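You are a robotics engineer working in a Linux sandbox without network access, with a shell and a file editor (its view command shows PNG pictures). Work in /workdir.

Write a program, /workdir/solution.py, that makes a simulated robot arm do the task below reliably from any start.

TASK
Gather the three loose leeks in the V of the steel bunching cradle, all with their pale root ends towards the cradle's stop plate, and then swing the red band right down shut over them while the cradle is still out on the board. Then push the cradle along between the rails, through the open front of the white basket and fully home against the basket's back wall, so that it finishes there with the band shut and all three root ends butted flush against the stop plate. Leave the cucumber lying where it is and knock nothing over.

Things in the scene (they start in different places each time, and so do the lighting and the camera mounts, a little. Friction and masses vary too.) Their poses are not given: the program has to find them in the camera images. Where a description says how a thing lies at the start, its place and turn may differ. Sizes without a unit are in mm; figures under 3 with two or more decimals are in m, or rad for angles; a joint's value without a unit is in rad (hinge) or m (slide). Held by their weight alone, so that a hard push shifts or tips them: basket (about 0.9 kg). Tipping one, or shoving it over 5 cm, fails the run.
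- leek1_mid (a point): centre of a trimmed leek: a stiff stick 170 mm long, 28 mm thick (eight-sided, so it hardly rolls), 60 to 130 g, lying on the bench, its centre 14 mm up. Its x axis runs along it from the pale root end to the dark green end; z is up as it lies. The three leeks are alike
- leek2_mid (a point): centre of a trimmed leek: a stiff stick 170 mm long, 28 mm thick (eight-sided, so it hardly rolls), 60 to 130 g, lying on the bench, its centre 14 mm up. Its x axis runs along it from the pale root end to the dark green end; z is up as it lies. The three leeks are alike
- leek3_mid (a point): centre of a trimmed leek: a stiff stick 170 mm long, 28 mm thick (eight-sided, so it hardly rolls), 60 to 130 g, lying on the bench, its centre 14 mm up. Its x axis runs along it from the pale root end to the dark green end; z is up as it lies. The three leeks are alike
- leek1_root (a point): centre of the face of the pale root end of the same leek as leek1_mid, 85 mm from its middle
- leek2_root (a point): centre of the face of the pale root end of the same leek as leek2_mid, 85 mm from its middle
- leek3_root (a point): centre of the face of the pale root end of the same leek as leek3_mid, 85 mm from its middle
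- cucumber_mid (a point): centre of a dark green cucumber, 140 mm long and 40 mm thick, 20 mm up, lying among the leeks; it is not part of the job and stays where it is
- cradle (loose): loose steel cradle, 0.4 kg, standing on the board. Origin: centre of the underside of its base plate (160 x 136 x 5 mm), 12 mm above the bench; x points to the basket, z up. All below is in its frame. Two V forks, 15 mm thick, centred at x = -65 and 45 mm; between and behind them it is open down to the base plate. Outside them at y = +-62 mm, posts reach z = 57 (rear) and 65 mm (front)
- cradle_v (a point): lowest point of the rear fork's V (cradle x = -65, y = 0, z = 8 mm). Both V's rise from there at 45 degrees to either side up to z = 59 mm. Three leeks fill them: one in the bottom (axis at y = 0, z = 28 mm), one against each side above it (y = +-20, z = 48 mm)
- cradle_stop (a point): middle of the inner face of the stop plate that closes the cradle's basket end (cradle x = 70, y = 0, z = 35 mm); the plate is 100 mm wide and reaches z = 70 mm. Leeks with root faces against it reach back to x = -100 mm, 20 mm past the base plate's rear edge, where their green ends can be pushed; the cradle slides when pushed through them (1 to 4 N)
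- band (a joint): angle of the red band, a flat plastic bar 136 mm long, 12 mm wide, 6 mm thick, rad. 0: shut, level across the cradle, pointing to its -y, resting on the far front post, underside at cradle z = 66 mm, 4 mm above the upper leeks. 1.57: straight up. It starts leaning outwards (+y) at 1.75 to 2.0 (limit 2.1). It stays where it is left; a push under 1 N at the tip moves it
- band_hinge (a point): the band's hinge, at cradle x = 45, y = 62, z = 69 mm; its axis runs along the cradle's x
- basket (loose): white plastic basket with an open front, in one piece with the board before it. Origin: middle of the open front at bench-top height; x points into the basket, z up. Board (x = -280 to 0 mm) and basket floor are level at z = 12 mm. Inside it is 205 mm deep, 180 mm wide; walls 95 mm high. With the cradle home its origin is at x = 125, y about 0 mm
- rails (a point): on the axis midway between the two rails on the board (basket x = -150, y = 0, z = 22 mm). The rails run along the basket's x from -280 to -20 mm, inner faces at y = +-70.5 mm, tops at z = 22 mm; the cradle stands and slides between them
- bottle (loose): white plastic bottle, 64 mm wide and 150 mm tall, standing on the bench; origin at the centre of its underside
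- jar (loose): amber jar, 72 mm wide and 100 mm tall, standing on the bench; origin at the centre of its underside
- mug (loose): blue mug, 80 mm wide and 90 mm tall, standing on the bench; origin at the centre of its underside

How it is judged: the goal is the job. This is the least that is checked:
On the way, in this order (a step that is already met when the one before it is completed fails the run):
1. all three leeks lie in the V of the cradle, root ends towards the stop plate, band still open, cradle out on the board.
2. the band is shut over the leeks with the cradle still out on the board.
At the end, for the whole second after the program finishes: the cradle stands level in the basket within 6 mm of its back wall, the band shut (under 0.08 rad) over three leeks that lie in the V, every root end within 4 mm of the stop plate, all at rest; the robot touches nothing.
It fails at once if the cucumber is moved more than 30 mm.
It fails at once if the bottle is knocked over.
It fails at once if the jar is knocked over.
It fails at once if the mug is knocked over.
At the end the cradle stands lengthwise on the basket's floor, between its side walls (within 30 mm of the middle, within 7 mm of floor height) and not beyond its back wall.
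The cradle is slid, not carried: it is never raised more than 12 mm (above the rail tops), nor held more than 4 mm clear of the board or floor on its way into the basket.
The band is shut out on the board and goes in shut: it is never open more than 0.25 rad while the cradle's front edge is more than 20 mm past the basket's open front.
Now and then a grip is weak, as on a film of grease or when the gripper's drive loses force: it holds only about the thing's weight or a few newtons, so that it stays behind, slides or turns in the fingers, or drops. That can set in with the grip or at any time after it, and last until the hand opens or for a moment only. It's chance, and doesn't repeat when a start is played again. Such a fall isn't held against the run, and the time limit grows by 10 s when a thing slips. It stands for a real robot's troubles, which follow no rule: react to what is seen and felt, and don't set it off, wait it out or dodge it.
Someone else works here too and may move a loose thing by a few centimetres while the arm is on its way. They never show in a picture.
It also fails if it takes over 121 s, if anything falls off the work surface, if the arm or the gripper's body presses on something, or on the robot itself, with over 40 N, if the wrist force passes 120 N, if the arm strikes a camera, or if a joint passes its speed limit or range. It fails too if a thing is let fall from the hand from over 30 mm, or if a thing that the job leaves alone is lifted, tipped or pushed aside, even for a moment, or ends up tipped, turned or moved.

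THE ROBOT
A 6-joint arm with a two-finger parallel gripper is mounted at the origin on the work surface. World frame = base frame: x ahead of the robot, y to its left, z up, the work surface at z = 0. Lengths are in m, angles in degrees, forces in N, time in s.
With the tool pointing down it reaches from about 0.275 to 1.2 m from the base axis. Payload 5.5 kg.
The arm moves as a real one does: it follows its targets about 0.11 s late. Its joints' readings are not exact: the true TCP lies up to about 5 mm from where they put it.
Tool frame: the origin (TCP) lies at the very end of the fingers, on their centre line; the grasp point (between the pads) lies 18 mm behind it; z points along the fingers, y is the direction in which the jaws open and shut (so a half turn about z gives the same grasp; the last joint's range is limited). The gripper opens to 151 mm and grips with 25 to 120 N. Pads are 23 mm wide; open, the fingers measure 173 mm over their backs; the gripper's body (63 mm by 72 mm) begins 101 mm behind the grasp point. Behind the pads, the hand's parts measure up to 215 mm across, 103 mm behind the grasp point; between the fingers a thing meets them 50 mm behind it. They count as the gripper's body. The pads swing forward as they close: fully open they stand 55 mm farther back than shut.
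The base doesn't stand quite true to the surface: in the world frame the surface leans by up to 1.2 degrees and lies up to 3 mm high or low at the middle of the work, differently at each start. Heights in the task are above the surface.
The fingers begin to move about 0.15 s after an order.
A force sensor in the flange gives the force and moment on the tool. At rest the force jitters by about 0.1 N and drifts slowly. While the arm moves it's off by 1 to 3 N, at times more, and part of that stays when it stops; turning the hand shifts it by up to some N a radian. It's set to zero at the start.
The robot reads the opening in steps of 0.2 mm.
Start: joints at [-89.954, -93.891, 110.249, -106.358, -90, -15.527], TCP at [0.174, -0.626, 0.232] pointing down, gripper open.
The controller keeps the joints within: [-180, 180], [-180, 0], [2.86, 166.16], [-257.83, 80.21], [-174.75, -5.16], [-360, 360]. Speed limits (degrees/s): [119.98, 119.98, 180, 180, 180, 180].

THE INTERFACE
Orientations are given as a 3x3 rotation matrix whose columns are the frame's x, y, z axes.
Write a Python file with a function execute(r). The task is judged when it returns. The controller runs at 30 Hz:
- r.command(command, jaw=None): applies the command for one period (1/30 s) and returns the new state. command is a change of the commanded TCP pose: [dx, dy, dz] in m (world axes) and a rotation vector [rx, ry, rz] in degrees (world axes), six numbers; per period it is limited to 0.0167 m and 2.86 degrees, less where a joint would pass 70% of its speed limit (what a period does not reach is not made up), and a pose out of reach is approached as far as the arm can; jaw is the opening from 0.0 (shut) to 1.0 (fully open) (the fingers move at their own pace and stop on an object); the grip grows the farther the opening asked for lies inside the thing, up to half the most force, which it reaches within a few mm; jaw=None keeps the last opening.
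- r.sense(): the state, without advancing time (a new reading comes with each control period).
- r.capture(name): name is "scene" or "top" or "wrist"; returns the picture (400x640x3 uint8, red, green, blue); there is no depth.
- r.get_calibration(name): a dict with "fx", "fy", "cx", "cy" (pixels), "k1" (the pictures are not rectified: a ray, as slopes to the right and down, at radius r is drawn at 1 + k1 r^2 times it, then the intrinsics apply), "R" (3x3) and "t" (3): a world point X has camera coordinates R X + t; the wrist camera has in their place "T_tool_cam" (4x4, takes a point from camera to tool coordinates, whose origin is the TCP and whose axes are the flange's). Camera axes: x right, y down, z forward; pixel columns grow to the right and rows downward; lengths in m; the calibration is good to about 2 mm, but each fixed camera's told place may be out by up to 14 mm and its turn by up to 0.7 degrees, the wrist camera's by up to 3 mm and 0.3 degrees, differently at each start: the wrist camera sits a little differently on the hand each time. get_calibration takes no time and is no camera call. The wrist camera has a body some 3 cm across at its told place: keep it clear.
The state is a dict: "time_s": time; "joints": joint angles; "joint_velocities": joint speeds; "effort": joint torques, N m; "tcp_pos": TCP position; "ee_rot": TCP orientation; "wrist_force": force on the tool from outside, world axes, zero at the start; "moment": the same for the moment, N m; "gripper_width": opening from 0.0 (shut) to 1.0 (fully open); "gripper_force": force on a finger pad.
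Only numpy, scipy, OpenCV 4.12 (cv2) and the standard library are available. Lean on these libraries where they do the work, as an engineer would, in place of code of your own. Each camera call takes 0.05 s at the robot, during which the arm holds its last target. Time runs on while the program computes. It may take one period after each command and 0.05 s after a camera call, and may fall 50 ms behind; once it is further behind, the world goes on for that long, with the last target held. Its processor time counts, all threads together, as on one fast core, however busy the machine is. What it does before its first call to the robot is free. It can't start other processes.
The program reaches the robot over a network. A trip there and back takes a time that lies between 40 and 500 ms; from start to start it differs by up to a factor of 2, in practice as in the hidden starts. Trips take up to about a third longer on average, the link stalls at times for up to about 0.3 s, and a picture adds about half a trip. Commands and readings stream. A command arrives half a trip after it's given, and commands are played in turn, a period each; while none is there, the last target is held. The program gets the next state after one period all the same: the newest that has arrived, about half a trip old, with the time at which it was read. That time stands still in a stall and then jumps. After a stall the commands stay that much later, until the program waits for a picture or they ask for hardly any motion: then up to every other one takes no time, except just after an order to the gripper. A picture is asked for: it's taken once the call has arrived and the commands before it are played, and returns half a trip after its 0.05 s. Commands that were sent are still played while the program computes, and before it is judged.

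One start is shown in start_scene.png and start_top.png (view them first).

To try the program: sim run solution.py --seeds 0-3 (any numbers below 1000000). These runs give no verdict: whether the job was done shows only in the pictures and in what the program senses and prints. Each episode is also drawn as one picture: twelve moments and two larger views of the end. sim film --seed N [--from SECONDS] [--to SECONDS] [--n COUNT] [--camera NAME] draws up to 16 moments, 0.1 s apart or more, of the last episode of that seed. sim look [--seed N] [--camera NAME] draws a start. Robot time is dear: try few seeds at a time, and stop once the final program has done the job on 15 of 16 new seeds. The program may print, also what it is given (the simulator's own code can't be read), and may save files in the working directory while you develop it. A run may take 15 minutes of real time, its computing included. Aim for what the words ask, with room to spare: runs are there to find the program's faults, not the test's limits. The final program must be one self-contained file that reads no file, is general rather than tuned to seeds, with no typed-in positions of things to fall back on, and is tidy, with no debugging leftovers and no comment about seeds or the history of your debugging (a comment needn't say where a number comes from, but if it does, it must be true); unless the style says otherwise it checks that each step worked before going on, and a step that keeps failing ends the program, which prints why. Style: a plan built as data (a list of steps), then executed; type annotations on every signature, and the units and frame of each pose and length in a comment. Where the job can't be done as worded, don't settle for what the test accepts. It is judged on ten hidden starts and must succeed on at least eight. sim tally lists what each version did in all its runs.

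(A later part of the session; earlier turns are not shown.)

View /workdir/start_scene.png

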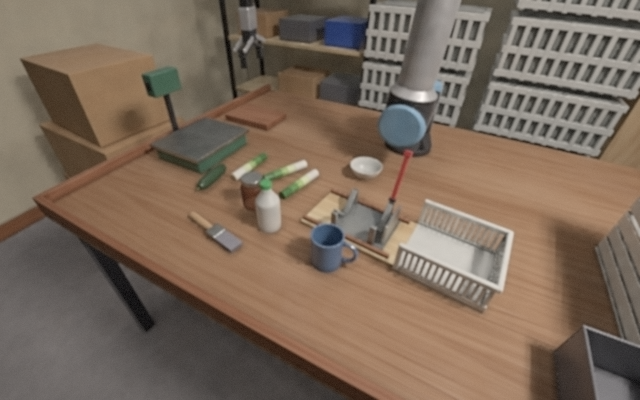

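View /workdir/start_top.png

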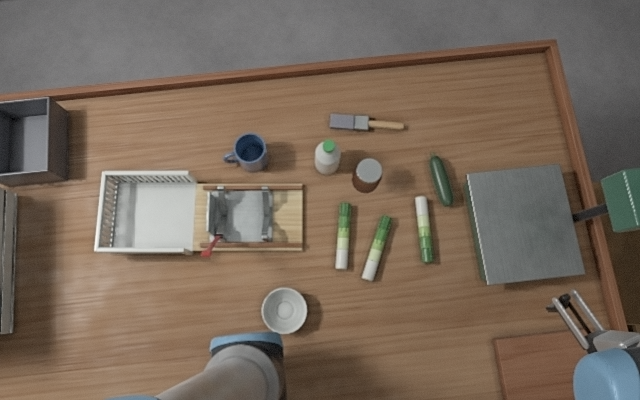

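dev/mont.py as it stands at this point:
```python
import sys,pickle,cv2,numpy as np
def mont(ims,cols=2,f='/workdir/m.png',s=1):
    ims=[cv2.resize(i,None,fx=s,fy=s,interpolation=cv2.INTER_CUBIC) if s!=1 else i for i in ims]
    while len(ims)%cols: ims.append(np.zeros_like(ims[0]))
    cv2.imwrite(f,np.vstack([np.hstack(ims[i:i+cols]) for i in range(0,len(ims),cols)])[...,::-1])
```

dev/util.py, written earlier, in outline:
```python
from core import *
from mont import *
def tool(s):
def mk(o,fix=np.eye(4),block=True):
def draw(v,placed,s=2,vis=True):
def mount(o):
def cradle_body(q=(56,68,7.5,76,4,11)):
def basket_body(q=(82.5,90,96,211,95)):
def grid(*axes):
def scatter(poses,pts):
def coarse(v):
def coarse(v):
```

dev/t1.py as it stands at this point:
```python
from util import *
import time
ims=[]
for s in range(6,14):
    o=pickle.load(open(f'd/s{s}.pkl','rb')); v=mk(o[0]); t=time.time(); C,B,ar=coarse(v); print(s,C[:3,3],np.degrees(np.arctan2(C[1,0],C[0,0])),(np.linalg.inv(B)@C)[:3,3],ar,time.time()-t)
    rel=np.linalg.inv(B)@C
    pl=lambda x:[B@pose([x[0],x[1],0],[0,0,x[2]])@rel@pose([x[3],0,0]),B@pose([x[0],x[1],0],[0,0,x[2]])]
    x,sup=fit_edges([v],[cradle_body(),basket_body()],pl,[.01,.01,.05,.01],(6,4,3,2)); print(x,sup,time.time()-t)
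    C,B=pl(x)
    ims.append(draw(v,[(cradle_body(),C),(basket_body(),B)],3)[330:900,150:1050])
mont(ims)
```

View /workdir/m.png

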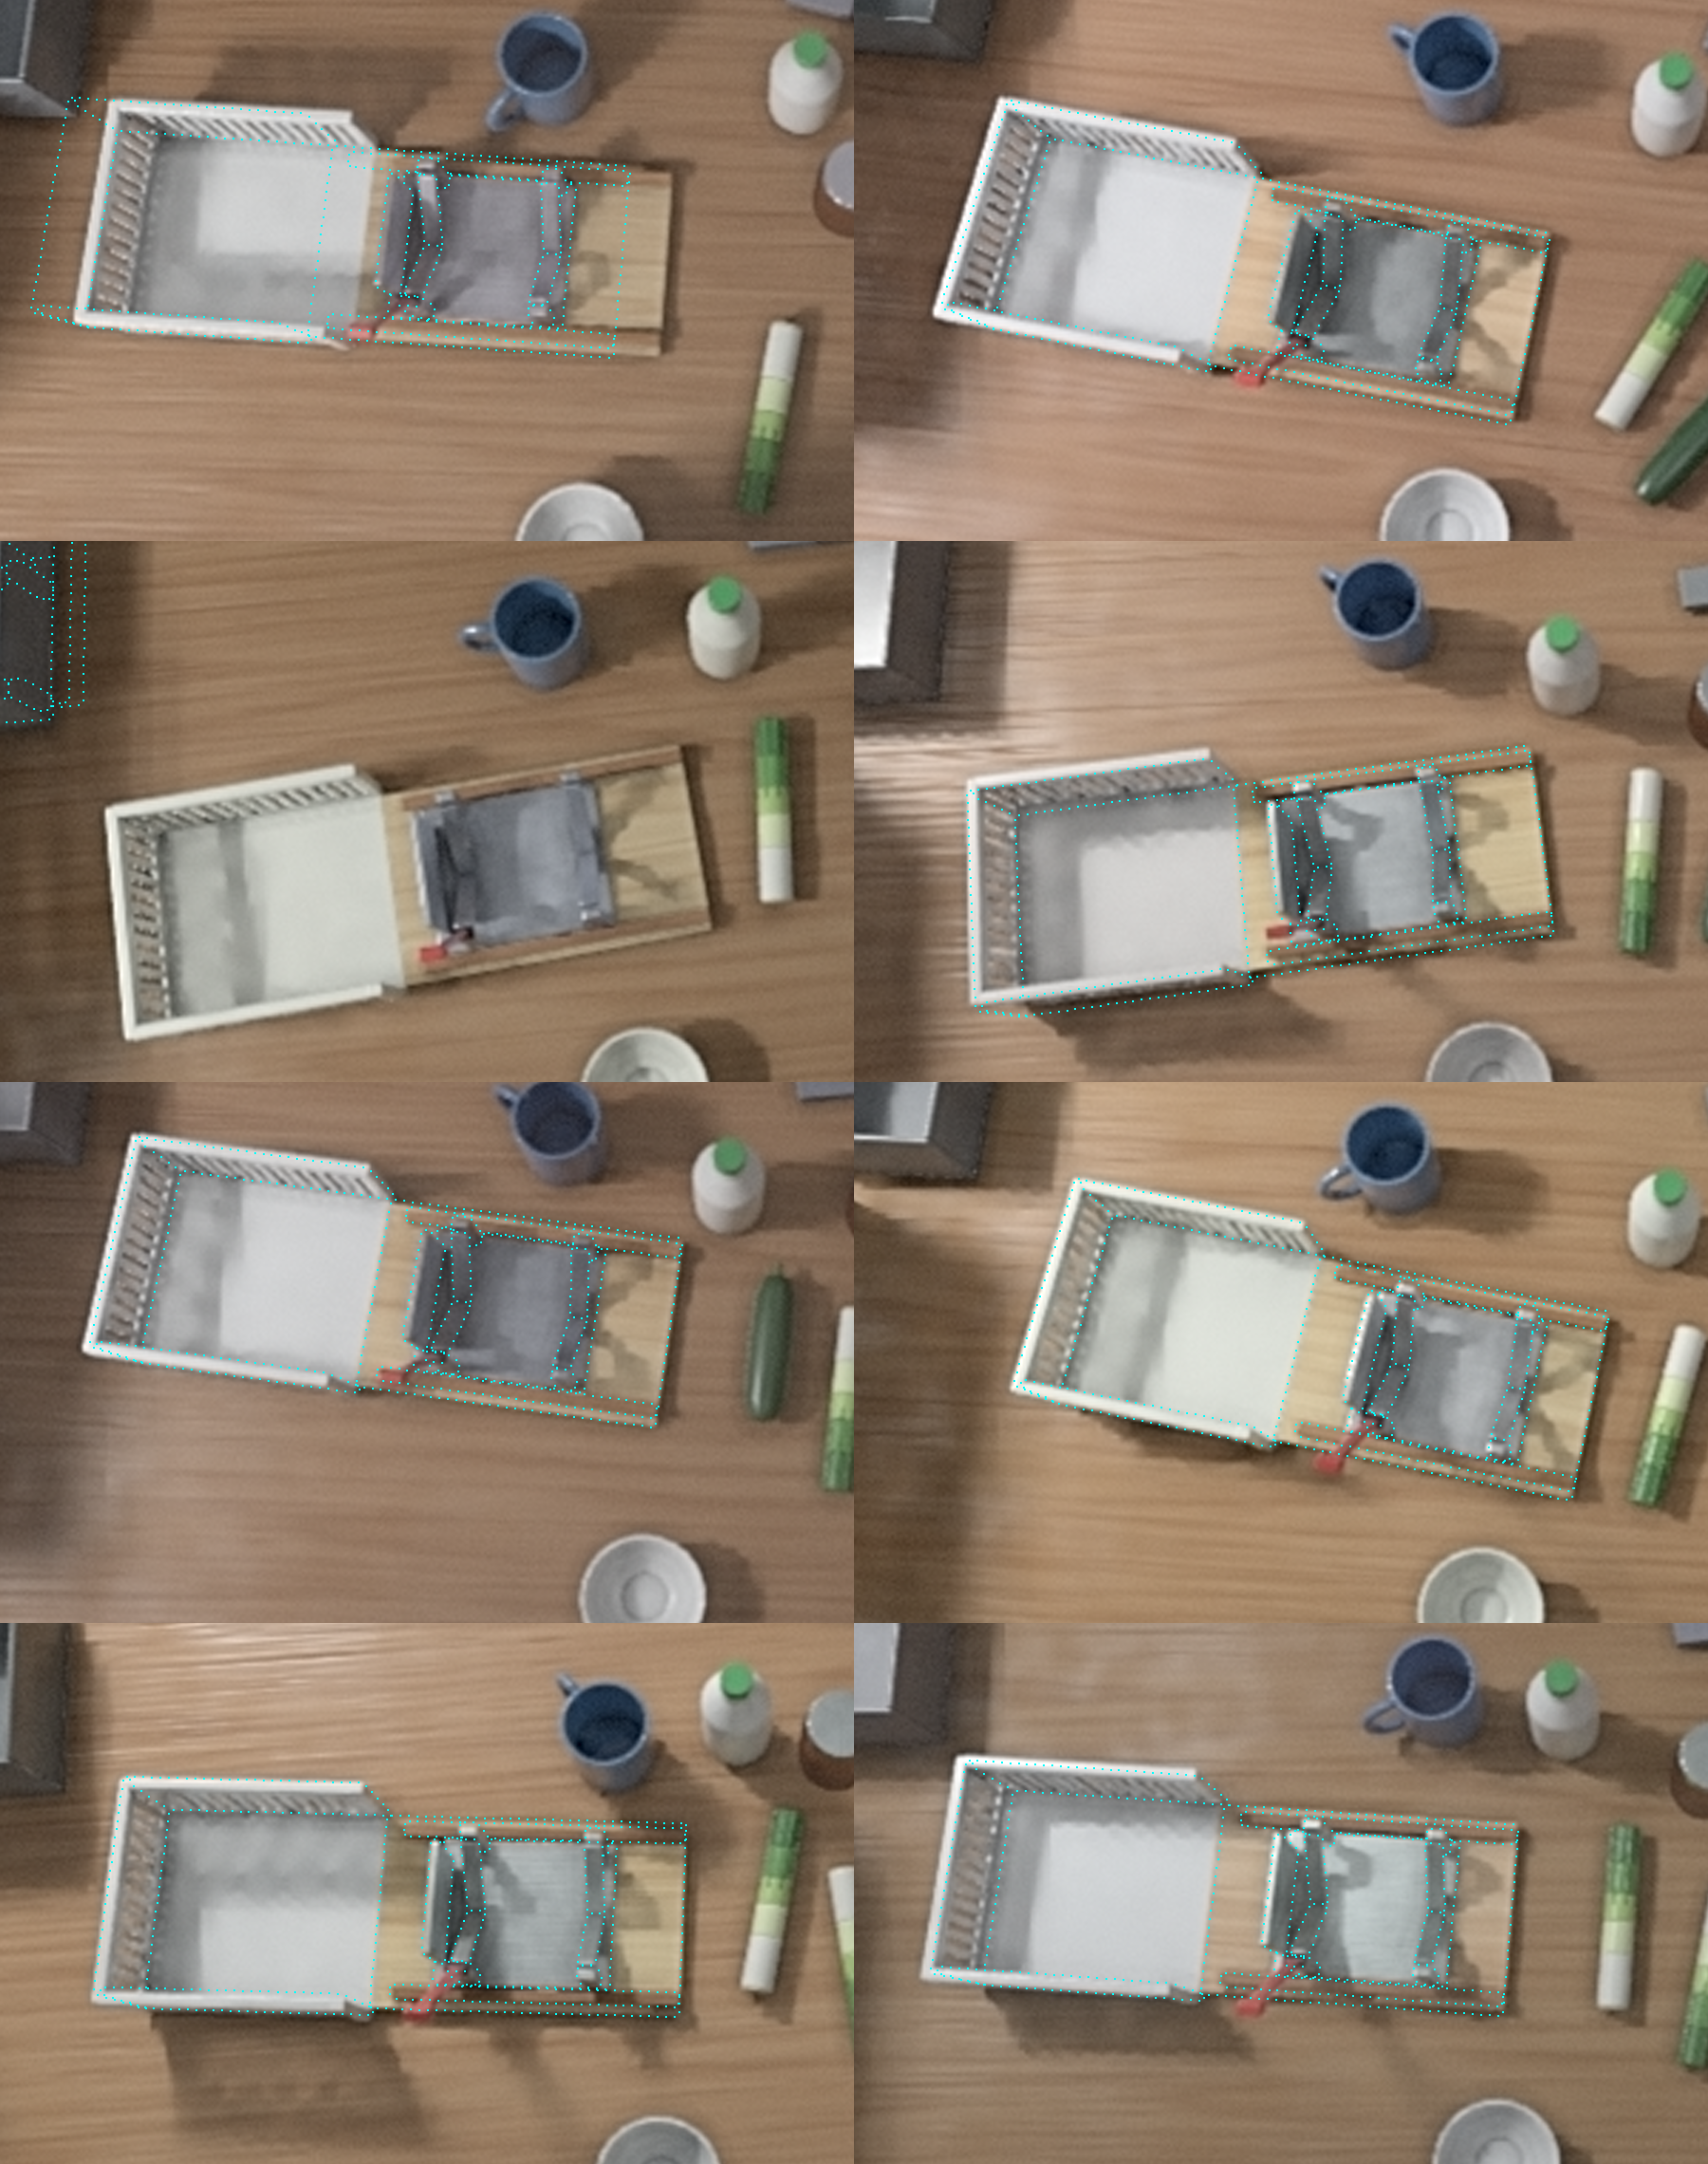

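```bash
cd /workdir/dev; cat > vis.py <<'E'
"""Bunch three leeks in the cradle, shut its band and push it home into the basket.

Conventions: lengths are in m and angles in rad unless a name or comment says mm or degrees.
A pose is a 4x4 matrix that takes points from a thing's own frame to the world (robot base)
frame, unless its comment names another frame.
"""
from __future__ import annotations

from dataclasses import dataclass, field
from functools import partial
from typing import Any, Callable, Sequence

import cv2
import numpy as np
from scipy.optimize import least_squares
from scipy.spatial import ConvexHull

Array = np.ndarray
Numbers = Sequence[float] | Array
MM = 0.001  # m
DEG = np.pi / 180  # rad


class StepFailed(Exception):
    """An attempt at a step did not work; the message says why."""


# ---------------------------------------------------------------- geometry


def pose(shift: Numbers = (0, 0, 0), turn: Numbers = (0, 0, 0)) -> Array:
    """Pose from a shift (m) and a rotation vector (rad), both in the parent frame."""
    frame = np.eye(4)
    frame[:3, :3] = cv2.Rodrigues(np.array(turn, float))[0]
    frame[:3, 3] = shift
    return frame


def at_mm(x: float, y: float, z: float) -> Array:
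    """Pose that only shifts, by mm in the parent frame."""
    return pose((x * MM, y * MM, z * MM))


def apply(frame: Array, points: Numbers) -> Array:
    """Points (m) taken from a frame to its parent frame."""
    return np.asarray(points) @ frame[:3, :3].T + frame[:3, 3]


def within(frame: Array, other: Array) -> Array:
    """The pose `other` expressed in `frame`."""
    return np.linalg.solve(frame, other)


def heading(frame: Array) -> float:
    """Direction (rad) of a frame's x axis about its parent's z axis."""
    return float(np.arctan2(frame[1, 0], frame[0, 0]))


def grid(*axes: Numbers) -> Array:
    """Every combination of the given values, one per row."""
    return np.stack(np.meshgrid(*axes, indexing="ij"), -1).reshape(-1, len(axes)).astype(float)


def span(reach: float, step: float) -> Array:
    """Values from -reach to reach, `step` apart, zero among them."""
    count = round(reach / step)
    return np.arange(-count, count + 1) * step


def slid(frame: Array, move: Numbers) -> Array:
    """A pose moved in its own xy plane by (x m, y m, turn rad)."""
    return frame @ pose((move[0], move[1], 0), (0, 0, move[2]))


def scatter(frame: Array, moves: Array, points: Array) -> Array:
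    """World places (m) of a frame's points for each of many `slid` moves: moves x points x 3."""
    cos, sin = np.cos(moves[:, 2:]), np.sin(moves[:, 2:])
    x = moves[:, :1] + cos * points[:, 0] - sin * points[:, 1]
    y = moves[:, 1:2] + sin * points[:, 0] + cos * points[:, 1]
    return apply(frame, np.stack([x, y, np.broadcast_to(points[:, 2], x.shape)], -1))


class Solid:
    """A convex part of a thing, given by its corners in mm in the thing's frame."""

    def __init__(self, corners_mm: Sequence[Numbers] | Array) -> None:
        self.corners = np.asarray(corners_mm, float) * MM
        faces = np.unique(ConvexHull(self.corners).equations.round(6), axis=0)
        self.normals, self.offsets = faces[:, :3], faces[:, 3]

    def distance(self, points: Array) -> Array:
        """How far (m) points lie outside the faces; negative inside."""
        return (points @ self.normals.T + self.offsets).max(-1)

    def hides(self, eye: Array, points: Array) -> Array:
        """Which points lie behind this part as seen from `eye` (m, the thing's frame)."""
        rate = (points - eye) @ self.normals.T
        rate[np.abs(rate) < 1e-12] = 1e-12
        crossing = -(self.normals @ eye + self.offsets + 0.3 * MM) / rate
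        enters = np.where(rate < 0, crossing, 0.0).max(1)
        leaves = np.where(rate > 0, crossing, 1.0).min(1)
        return enters < np.minimum(leaves, 1.0)


Body = list[Solid]
Placed = tuple[Body, Array]  # a body and its pose
RING = np.linspace(0, 2 * np.pi, 16, endpoint=False)
SIDES = (1, -1)


def box(x: Numbers, y: Numbers, z: Numbers) -> Solid:
    """Box between the given limits (mm)."""
    return Solid(grid(x, y, z))


def rod(x: Numbers, radius: float, y: float = 0, z: float = 0) -> Solid:
    """Round bar along x (mm)."""
    return Solid([(end, y + radius * np.cos(a), z + radius * np.sin(a)) for end in x for a in RING])


# ---------------------------------------------------------------- models (mm, each in its own frame)

LEEK = [rod(ends, 14) for ends in ((-85, -35), (-35, -5), (-5, 19), (19, 85))]
# Colours of the leek's four bands, root first: log(green / red), log(green / blue), tolerance.
LEEK_TINTS = np.array([(-0.01, 0.06, 0.07), (0.025, 0.2, 0.06), (0.12, 0.38, 0.08), (0.27, 0.42, 0.11)])

CRADLE = [box((-80, 80), (-68, 68), (0, 5)), box((70, 76), (-50, 50), (5, 70)), rod((34, 56), 4, 62, 69)]
CRADLE += [box((x - 7.5, x + 7.5), (56 * side, 68 * side), (5, top))
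           for x, top in ((-65, 57), (45, 65)) for side in SIDES]
CRADLE += [Solid([(x + face, y * side, z) for face in (-7.5, 7.5)
                  for y, z in ((0, 8), (51, 59), (55, 55), (5, 5), (0, 5))])
           for x in (-65, 45) for side in SIDES]

TRAY = [box((0, 205), (-90, 90), (0, 12)), box((205, 211), (-96, 96), (0, 95))]
TRAY += [box((0, 205), (90 * side, 96 * side), (0, 95)) for side in SIDES]
BASKET = TRAY + [box((-280, 0), (-90, 90), (0, 12))]
BASKET += [box((-280, -20), (70.5 * side, 82.5 * side), (12, 22)) for side in SIDES]

# The band's frame: origin in the hinge, axes the cradle's when it is shut.
BAND = [box((-6, 6), (-136, -4), (-3, 3)), box((-9, 9), (-140, -120), (-3, 7))]

# What the wrist camera sees of the shut hand, tool frame: fingertips, palm, two link covers.
SHUT_HAND = [box((-10.5, 10.5), (-10.1, 10.1), (-45, 0)), box((-12.2, 12.2), (-14, 14), (-135, -130))]
SHUT_HAND += [Solid([(x, side * (24.7 + radius * np.cos(a)), z + radius * np.sin(a)) for x in (18, 18.5)
                     for z, radius in ((-62.5, 7.9), (-143.3, 9.3)) for a in RING]) for side in SIDES]


def tip_setback(opening: float) -> float:
    """How far (mm) the fingertips stand behind the TCP at an opening (mm): they swing on 80 mm links."""
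    return float(80 - np.sqrt(80**2 - (opening / 2) ** 2))


def hand_parts(opening: float) -> list[Array]:
    """Corners (m, tool frame) of the palm, pads and links at an opening (mm)."""
    half, back = opening / 2, tip_setback(opening)
    parts = [grid((-12.5, 12.5), (-36, 36), (-200, -130))]
    for side in SIDES:
        parts.append(grid((-11, 11), (side * half, side * (half + 11)), (-50 - back, -back)))
        link = ((half + 6, -55 - back), (half + 33, -55 - back), (half + 33, -70 - back), (35, -153), (6, -130))
        parts.append(np.array([(x, side * y, z) for x in (-18.5, 18.5) for y, z in link]))
    return [part * MM for part in parts]


def band_pose(cradle: Array, angle: float) -> Array:
    """Pose of the band opened by `angle` (rad)."""
    return cradle @ at_mm(45, 62, 69) @ pose(turn=(-angle, 0, 0))


# ---------------------------------------------------------------- pictures


def sample(image: Array, pixels: Array) -> Array:
    """An image's values at a table of pixel places (rows x columns x 2); zero outside it."""
    return cv2.remap(image, pixels.astype(np.float32), None, cv2.INTER_LINEAR)


class View:
    """One picture, the camera that took it, and the colour features used on it."""

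    def __init__(self, picture: Array, lens: dict[str, Any], camera: Array) -> None:
        self.picture = picture
        self.eye = camera[:3, 3]  # m, world
        self.camera, self.to_camera = camera, np.linalg.inv(camera)
        self.focal, self.centre = np.array([lens["fx"], lens["fy"]]), np.array([lens["cx"], lens["cy"]])
        self.k1 = lens["k1"]
        image = picture.astype(np.float32)
        smooth = cv2.GaussianBlur(cv2.cvtColor(image, cv2.COLOR_RGB2YCrCb), (0, 0), 0.6)
        self.contrast = smooth * np.float32([1, 3, 3])
        red, green, blue = cv2.split(np.log(cv2.blur(image, (3, 3)) + 8))
        self.tint = np.dstack([green - red, green - blue])
        self.brightness = green
        self.warmth = 2 * red - green - blue  # high on wood, near zero on steel and white plastic
        self.wood_warmth = float(np.median(self.warmth[::4, ::4][self.warmth[::4, ::4] > 0.3]))
        self.clear = np.pad(np.ones(np.subtract(picture.shape[:2], 8), np.float32), 4)  # 0 where masked

    def project(self, points: Array) -> Array:
        """Pixels of world points (m)."""
        local = apply(self.to_camera, points)
        slope = local[..., :2] / np.maximum(local[..., 2:], 0.01)
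        radius2 = np.minimum(slope[..., :1] ** 2 + slope[..., 1:] ** 2, 4.0)
        return slope * (1 + self.k1 * radius2) * self.focal + self.centre

    def lift(self, pixels: Array, height: float) -> Array:
        """World points (m) where the pixels' rays reach a world height (m)."""
        slope = (pixels - self.centre) / self.focal
        slope = slope / (1 + self.k1 * (slope**2).sum(-1, keepdims=True))
        rays = np.concatenate([slope, np.ones_like(slope[..., :1])], -1) @ self.camera[:3, :3].T
        return self.eye + rays * (height - self.eye[2]) / rays[..., 2:]

    def pixel_size(self, height: float) -> float:
        """Rough size (m) of a pixel at a world height (m)."""
        return float((self.eye[2] - height) / self.focal[0])

    def unmasked(self, parts: Sequence[Array], margin: int) -> Array:
        """The `clear` mask less some convex parts (world corners, m) grown by `margin` pixels."""
        clear = self.clear.copy()
        for corners in parts:
            hull = cv2.convexHull(self.project(corners).round().astype(np.int32))
            cv2.fillConvexPoly(clear, hull, 0.0)
            cv2.polylines(clear, [hull], True, 0.0, 2 * margin)
        return clear


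def corners_of(things: Sequence[Placed]) -> list[Array]:
    """World corners (m) of every part of some things."""
    return [apply(frame, solid.corners) for body, frame in things for solid in body]


def outline(view: View, body: Body, frame: Array, blockers: Sequence[Placed]) -> tuple[Array, Array]:
    """Unhidden points (m, body frame) on a body's part outlines, and their outward picture normals."""
    points, normals = [], []
    for solid in body:
        pixels = view.project(apply(frame, solid.corners))
        start = cv2.convexHull(pixels.astype(np.float32), returnPoints=False)[:, 0]
        end = np.roll(start, -1)
        along = pixels[end] - pixels[start]
        length = np.hypot(*along.T) + 1e-9
        counts = np.minimum(length / 5 + 0.6, 60).astype(int)
        edge = np.repeat(np.arange(len(start)), counts)
        share = (np.arange(len(edge)) - (np.cumsum(counts) - counts)[edge] + 0.5) / counts[edge]
        first, last = solid.corners[start[edge]], solid.corners[end[edge]]
        points.append(first + share[:, None] * (last - first))
        normals.append((along[:, ::-1] * (1, -1) / length[:, None])[edge])
    points, normals = np.vstack(points), np.vstack(normals)
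    seen = np.ones(len(points), bool)
    for solids, place in blockers:
        eye, local = apply(np.linalg.inv(place), view.eye), apply(within(place, frame), points)
        for solid in solids:
            seen &= ~solid.hides(eye, local)
    return points[seen], normals[seen]


def find_edges(view: View, pixels: Array, normals: Array, reach: float) -> tuple[Array, Array]:
    """Distance (pixels) along each normal to the likeliest edge within `reach`, and its weight (0 to 1)."""
    steps = span(reach + 1, 0.5)
    profile = sample(view.contrast, pixels[:, None] + steps[:, None] * normals[:, None])
    strength = np.linalg.norm(profile[:, 2:] - profile[:, :-2], axis=2)
    before, here, after = strength[:, :-2], strength[:, 1:-1], strength[:, 2:]
    peaks = here * (here >= before) * (here > after)
    best = np.arange(len(pixels)), (peaks * np.exp(-0.5 * (steps[2:-2] / reach) ** 2)).argmax(1)
    bend = np.minimum(before[best] - 2 * here[best] + after[best], -1e-6)
    distance = steps[2:-2][best[1]] + 0.25 * np.clip((before[best] - after[best]) / bend, -1, 1)
    return distance, np.clip((peaks[best] - 4) / 12, 0, 1)


def fit_edges(views: Sequence[View], bodies: Sequence[Body], place: Callable[[Array], list[Array]],
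              spread: Numbers, reaches: Numbers, blockers: Sequence[Placed] = ()) -> tuple[Array, float]:
    """Fit bodies' outlines to the edges in some pictures.

    `place` gives the bodies' poses for a vector of corrections, whose likely sizes are `spread`.
    Each round searches one of `reaches` (pixels) to either side of the outlines.
    Returns the corrections and the share of the outlines that found an edge.
    """
    spread = np.asarray(spread, float)
    scaled, support = np.zeros(len(spread)), 0.0
    for reach in reaches:
        frames = place(scaled * spread)
        matches, weights = [], []
        for view in views:
            for index, body in enumerate(bodies):
                points, normals = outline(view, body, frames[index], [*zip(bodies, frames), *blockers])
                pixels = view.project(apply(frames[index], points))
                keep = sample(view.clear, pixels[None])[0] > 0.99 if len(points) else np.zeros(0, bool)
                if keep.any():
                    distance, weight = find_edges(view, pixels[keep], normals[keep], reach)
                    edge = (pixels * normals).sum(1)[keep] + distance
                    matches.append((view, index, points[keep], normals[keep], edge))
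                    weights.append(weight)
        if not matches:
            return scaled * spread, 0.0
        weight, tolerance = np.concatenate(weights), reach / 3

        def misses(guess: Array) -> Array:
            poses = place(guess * spread)
            return np.concatenate([(view.project(apply(poses[index], points)) * normals).sum(1) - edge
                                   for view, index, points, normals, edge in matches])

        def costs(guess: Array) -> Array:
            miss = misses(guess) / tolerance
            return np.r_[0.5 * tolerance * np.sign(miss) * np.sqrt(weight * np.log1p(miss**2)), guess]

        scaled = least_squares(costs, scaled, method="lm", x_scale=1.0, xtol=1e-3, ftol=1e-3,
                               max_nfev=8 * (len(spread) + 1)).x
        support = float(np.mean(weight * (np.abs(misses(scaled)) < 1.0)))
    return scaled * spread, support


def snap_to_wood(view: View, body: Body, frame: Array, moves: Array, blockers: Sequence[Placed] = ()) -> Array:
    """The pose, among `slid` moves, at which a grey or white body's outline best borders on wood."""
    points, normals = outline(view, body, frame, [(body, frame)])
    step = max(len(points) // 120, 1)
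    points, normals = points[::step], normals[::step]
    pixels = view.project(scatter(frame, moves, points))
    rise = sample(view.warmth, pixels + 4 * normals) - sample(view.warmth, pixels - 4 * normals)
    cool = sample(view.warmth, pixels - 4 * normals) < 0.4 * view.wood_warmth
    score = np.clip(rise, 0, 0.5) * cool * sample(view.unmasked(corners_of(blockers), 4), pixels)
    return slid(frame, moves[score.sum(1).argmax()])


def spot_station(view: View) -> tuple[Array, Array]:
    """Rough poses of the basket and the cradle from an overhead picture."""
    cool = np.clip((0.5 - view.warmth / view.wood_warmth) / 0.15, -1, 1)
    white = np.minimum(cool, np.clip((view.brightness - np.median(view.brightness) - 0.15) / 0.15, -1, 1))
    width = round(0.18 / view.pixel_size(0))
    patch = cv2.blur(white, (width, width)) - cv2.blur(cool, (2 * width, 2 * width))
    rows, columns = np.unravel_index(np.argsort(-patch[::4, ::4], axis=None)[:300], patch[::4, ::4].shape)
    centres = view.lift(4.0 * np.c_[columns, rows], 12 * MM)[:, :2]
    turns = np.arange(0, 360, 6) * DEG
    moves = np.c_[np.repeat(centres, len(turns), 0), np.tile(turns, len(centres))]

    def seen(image: Array, points_mm: Array) -> Array:
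        return sample(image, view.project(scatter(np.eye(4), moves, (points_mm - (100, 0, 0)) * MM))).mean(1)

    wood = np.vstack([grid((-260, -150, -40), (-82, 82), [22]), grid((20, 180), (-130, 130), [0]),
                      grid([255], (-60, 60), [0])])
    score = (seen(white, grid((12, 100, 190), (-75, 0, 75), [12]))
             + seen(cool, grid((-170, -130), (-55, 0, 55), [17])) - seen(cool, wood))
    basket = slid(np.eye(4), moves[score.argmax()]) @ at_mm(-100, 0, 0)
    basket = snap_to_wood(view, TRAY, basket, grid(span(0.048, 0.006), span(0.018, 0.006), span(6 * DEG, 2 * DEG)))
    cradle = snap_to_wood(view, CRADLE, basket @ at_mm(-150, 0, 12),
                          grid(span(0.065, 0.005), span(0.012, 0.004), span(4 * DEG, 2 * DEG)))
    return basket, cradle
E
cat > util.py <<'E'
import sys; sys.path.insert(0,'/workdir')
import os
if os.environ.get('SOL','1')=='1' and os.path.exists('/workdir/solution.py'):
    from solution import *; import solution as S
else:
    from vis import *; import vis as S
from mont import *
import time
np.set_printoptions(precision=2,suppress=True,linewidth=200)
def tool(s):
    T=np.eye(4);T[:3,:3]=s['ee_rot'];T[:3,3]=s['tcp_pos'];return T
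def mk(o,fix=np.eye(4)):
    n,im,s,c=o
    if n=='wrist':
        T=tool(s); v=View(im,c,T@fix@c['T_tool_cam']); v.clear=v.unmasked([apply(T,p) for p in hand_parts(s['gripper_width']*151)],5); return v
    T=np.eye(4);T[:3,:3]=c['R'];T[:3,3]=c['t']; return View(im,c,np.linalg.inv(T))
def draw(v,placed,s=2):
    im=cv2.resize(v.picture,None,fx=s,fy=s,interpolation=cv2.INTER_CUBIC)
    for b,f in placed:
        p,n=outline(v,b,f,placed)
        if not len(p): continue
        px=v.project(apply(f,p)); px=px[sample(v.clear,px[None])[0]>.99]
        for q in px:
            q=((q+.5)*s-.5).round().astype(int); im[q[1]:q[1]+2,q[0]:q[0]+2]=(0,255,255)
    return im
def mount(o):
    C=o[3]['T_tool_cam']; Ci=np.linalg.inv(C); v=View(o[1],o[3],C)
    pl=lambda x:[C@pose(x[:3],x[3:])@Ci]
    x,sup=fit_edges([v],[SHUT_HAND],pl,[.0017]*3+[.002]*3,(10,6,4,3,2))
    return np.linalg.inv(pl(x)[0])
def show(F): return np.r_[F[:3,3]*1e3,np.degrees([F[2,0],F[2,1],heading(F)])]
E
cat > t2.py <<'E'
from util import *
ims=[];keep=[]
for s in list(range(6,14))+[1]:
    o=pickle.load(open(f'd/s{s}.pkl' if s>1 else 'd/p1.pkl','rb')); t=time.time(); B,C=spot_station(mk(o[0])); print(s,show(C),show(within(B,C)),round(time.time()-t,2))
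    fix=mount(o[2 if s>1 else 5]); vs=[mk(x,fix) for x in (o[2:] if s>1 else [o[k] for k in (3,8,9,12,13)])]
    t=time.time()
    C1=snap_to_wood(vs[1],CRADLE,C,grid(span(.04,.005),span(.04,.005),span(6*DEG,2*DEG))); t1=time.time()-t
    B=C1@at_mm(-within(B,C)[0,3]*1e3,0,-12)
    B=snap_to_wood(vs[1],TRAY,B,grid(span(.04,.003),[0],[0]))
    def fit(views,B,C,re):
        rel=within(B,C)
        def pl(x):
            b=B@at_mm(-100,0,0)@pose(x[:3],x[3:6])@at_mm(100,0,0); return [b,slid(b@rel,x[6:])]
        x,sup=fit_edges(views,[BASKET,CRADLE],pl,[.005,.005,.004,.012,.012,.03,.005,.002,.015],re); return *pl(x),sup
    t=time.time(); B,C,sup=fit([vs[1]],B,C1,(6,4,3,2)); print('  t',t1,time.time()-t)
    B,C,sup=fit(vs,B,C,(4,3,2,2)); print('  all',show(C),show(within(B,C)),round(sup,2))
    for v in vs:
        b,c,sup=fit([v],B,C,(3,2,2)); print('     ',show(within(C,c)),round(sup,2))
    keep.append((s,B,C,fix))
    if s in(7,12,1): ims+=[draw(v,[(BASKET,B),(CRADLE,C)],3)[:750,450:1400] for v in vs[1:3]]
mont(ims); pickle.dump(keep,open('keep.pkl','wb'))
E
python3 t2.py
```

```text
6 [575.26  69.42  12.     0.     0.    90.  ] [-120.    8.   12.    0.    0.   -0.] 0.53
  t 0.21302103996276855 0.32155346870422363
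  all [579.5   66.66  13.92  -0.6    0.29  87.59] [-111.74   -1.11   12.      0.     -0.      0.09] 0.59
      [ 3.97  1.16 -5.94  0.54 -0.51  0.01] 0.62
      [-0.21 -0.01  0.46 -0.11  0.21  0.02] 0.69
      [ 0.45 -0.67  0.21  0.23  0.24  0.06] 0.64
7 [511.78  48.16  12.     0.     0.    88.  ] [-150.   12.   12.    0.    0.   -0.] 0.36
  t 0.08972406387329102 0.21775007247924805
  all [511.83  46.6   19.18  -0.42  -1.56  85.53] [-140.41   -0.5    12.      0.      0.      0.45] 0.54
      [-2.    0.72  1.73  0.35  0.27  0.13] 0.73
      [ 0.35 -0.05  1.51  0.34  0.32  0.25] 0.58
      [ 0.92 -1.47  1.06  0.19  0.38 -0.04] 0.52
8 [528.95  28.53  12.     0.     0.    96.  ] [-125.    4.   12.    0.    0.    0.] 1.27
  t 0.2502298355102539 0.1482830047607422
  all [526.09  33.4   12.    -0.62  -0.92  94.78] [-116.64   -2.78   12.      0.      0.     -0.39] 0.54
      [ 4.37  2.58 -7.21  0.82  0.17 -0.21] 0.64
      [ 0.08 -0.34  1.52 -0.09 -0.07 -0.04] 0.61
      [ 0.91 -1.7   2.95 -0.06  0.26 -0.1 ] 0.59
9 [541.13  53.32  12.     0.     0.    96.  ] [-130.    8.   12.    0.    0.    0.] 0.5
  t 1.3593339920043945 0.15236163139343262
  all [525.6   44.85  10.96  -0.68  -0.87  95.19] [-122.32   -1.93   12.     -0.     -0.      0.67] 0.52
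      [-1.62  0.95 -0.55 -0.05  0.46 -0.36] 0.57
      [-0.03 -0.27  0.51 -0.11 -0.05  0.19] 0.61
      [ 0.22 -0.93  0.46  0.1  -0.17  0.2 ] 0.59
10 [569.9   48.98  12.     0.     0.    84.  ] [-135.    4.   12.    0.    0.   -0.] 0.25
  t 0.1972811222076416 0.13333487510681152
  all [569.2   42.44  17.54  -0.59   1.19  84.25] [-130.74    1.34   12.      0.      0.      0.39] 0.56
      [-3.39  0.63  3.58 -0.1  -0.01  0.17] 0.67
      [ 0.26 -0.53 -0.44  0.25  0.16  0.11] 0.66
      [-0.32 -0.61 -2.39  0.22  0.01 -0.08] 0.56
11 [513.24  -8.26  12.     0.     0.    78.  ] [-145.    0.   12.    0.    0.   -4.] 0.3
  t 0.22272062301635742 0.38341498374938965
  all [526.51 -13.     7.29  -0.64   1.15  81.32] [-145.45    4.84   12.     -0.      0.      0.39] 0.44
      [-1.58  1.12  1.27 -0.46  0.4   0.41] 0.45
      [ 0.68 -1.66  1.72 -0.22 -0.3  -0.18] 0.58
      [-0.18 -0.45  0.07  0.12  0.63  0.01] 0.57
12 [554.55  37.68  12.     0.     0.    86.  ] [-145.    4.   12.    0.    0.    0.] 0.33
  t 0.29349589347839355 0.28525519371032715
  all [550.53  29.27  13.98  -1.01   0.21  83.69] [-136.48    2.11   12.     -0.     -0.     -0.34] 0.59
      [-1.38 -0.24  2.43 -0.38  0.55  0.36] 0.52
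      [-0.27 -0.14 -0.06  0.09  0.15 -0.08] 0.7
      [ 0.42 -0.03 -0.38  0.14 -0.11 -0.13] 0.69
13 [551.06  65.2   12.     0.     0.    84.  ] [-160.    4.   12.    0.    0.   -2.] 0.29
  t 0.18165326118469238 0.2109050750732422
  all [537.67  51.19  12.68  -0.4    0.03  85.01] [-148.93    0.07   12.     -0.      0.     -0.51] 0.56
      [ 3.13  1.63 -5.59  0.54  0.09  0.32] 0.6
      [ 0.16 -0.4   0.97 -0.08 -0.13  0.05] 0.64
      [-0.11 -0.13 -0.94  0.13  0.01 -0.13] 0.58
1 [513.63  86.8   12.     0.     0.   100.  ] [-145.   -4.   12.    0.    0.    2.] 1.02
  t 0.485701322555542 0.21938657760620117
  all [518.35  64.5   12.2    0.23  -0.99  97.26] [-102.34    0.21   12.      0.      0.     -0.56] 0.47
      [-2.36  0.96  4.39  0.07  0.46 -0.15] 0.53
      [-0.74  0.3  -0.31 -0.36  0.32 -0.04] 0.63
      [-0.37  0.17 -0.26 -0.22  0.17  0.14] 0.59
      [ 0.31 -2.43  1.39 -0.39 -0.29  0.63] 0.57
      [ 1.68 -1.72 -2.07 -0.31 -0.5  -0.14] 0.51
```

View /workdir/m.png

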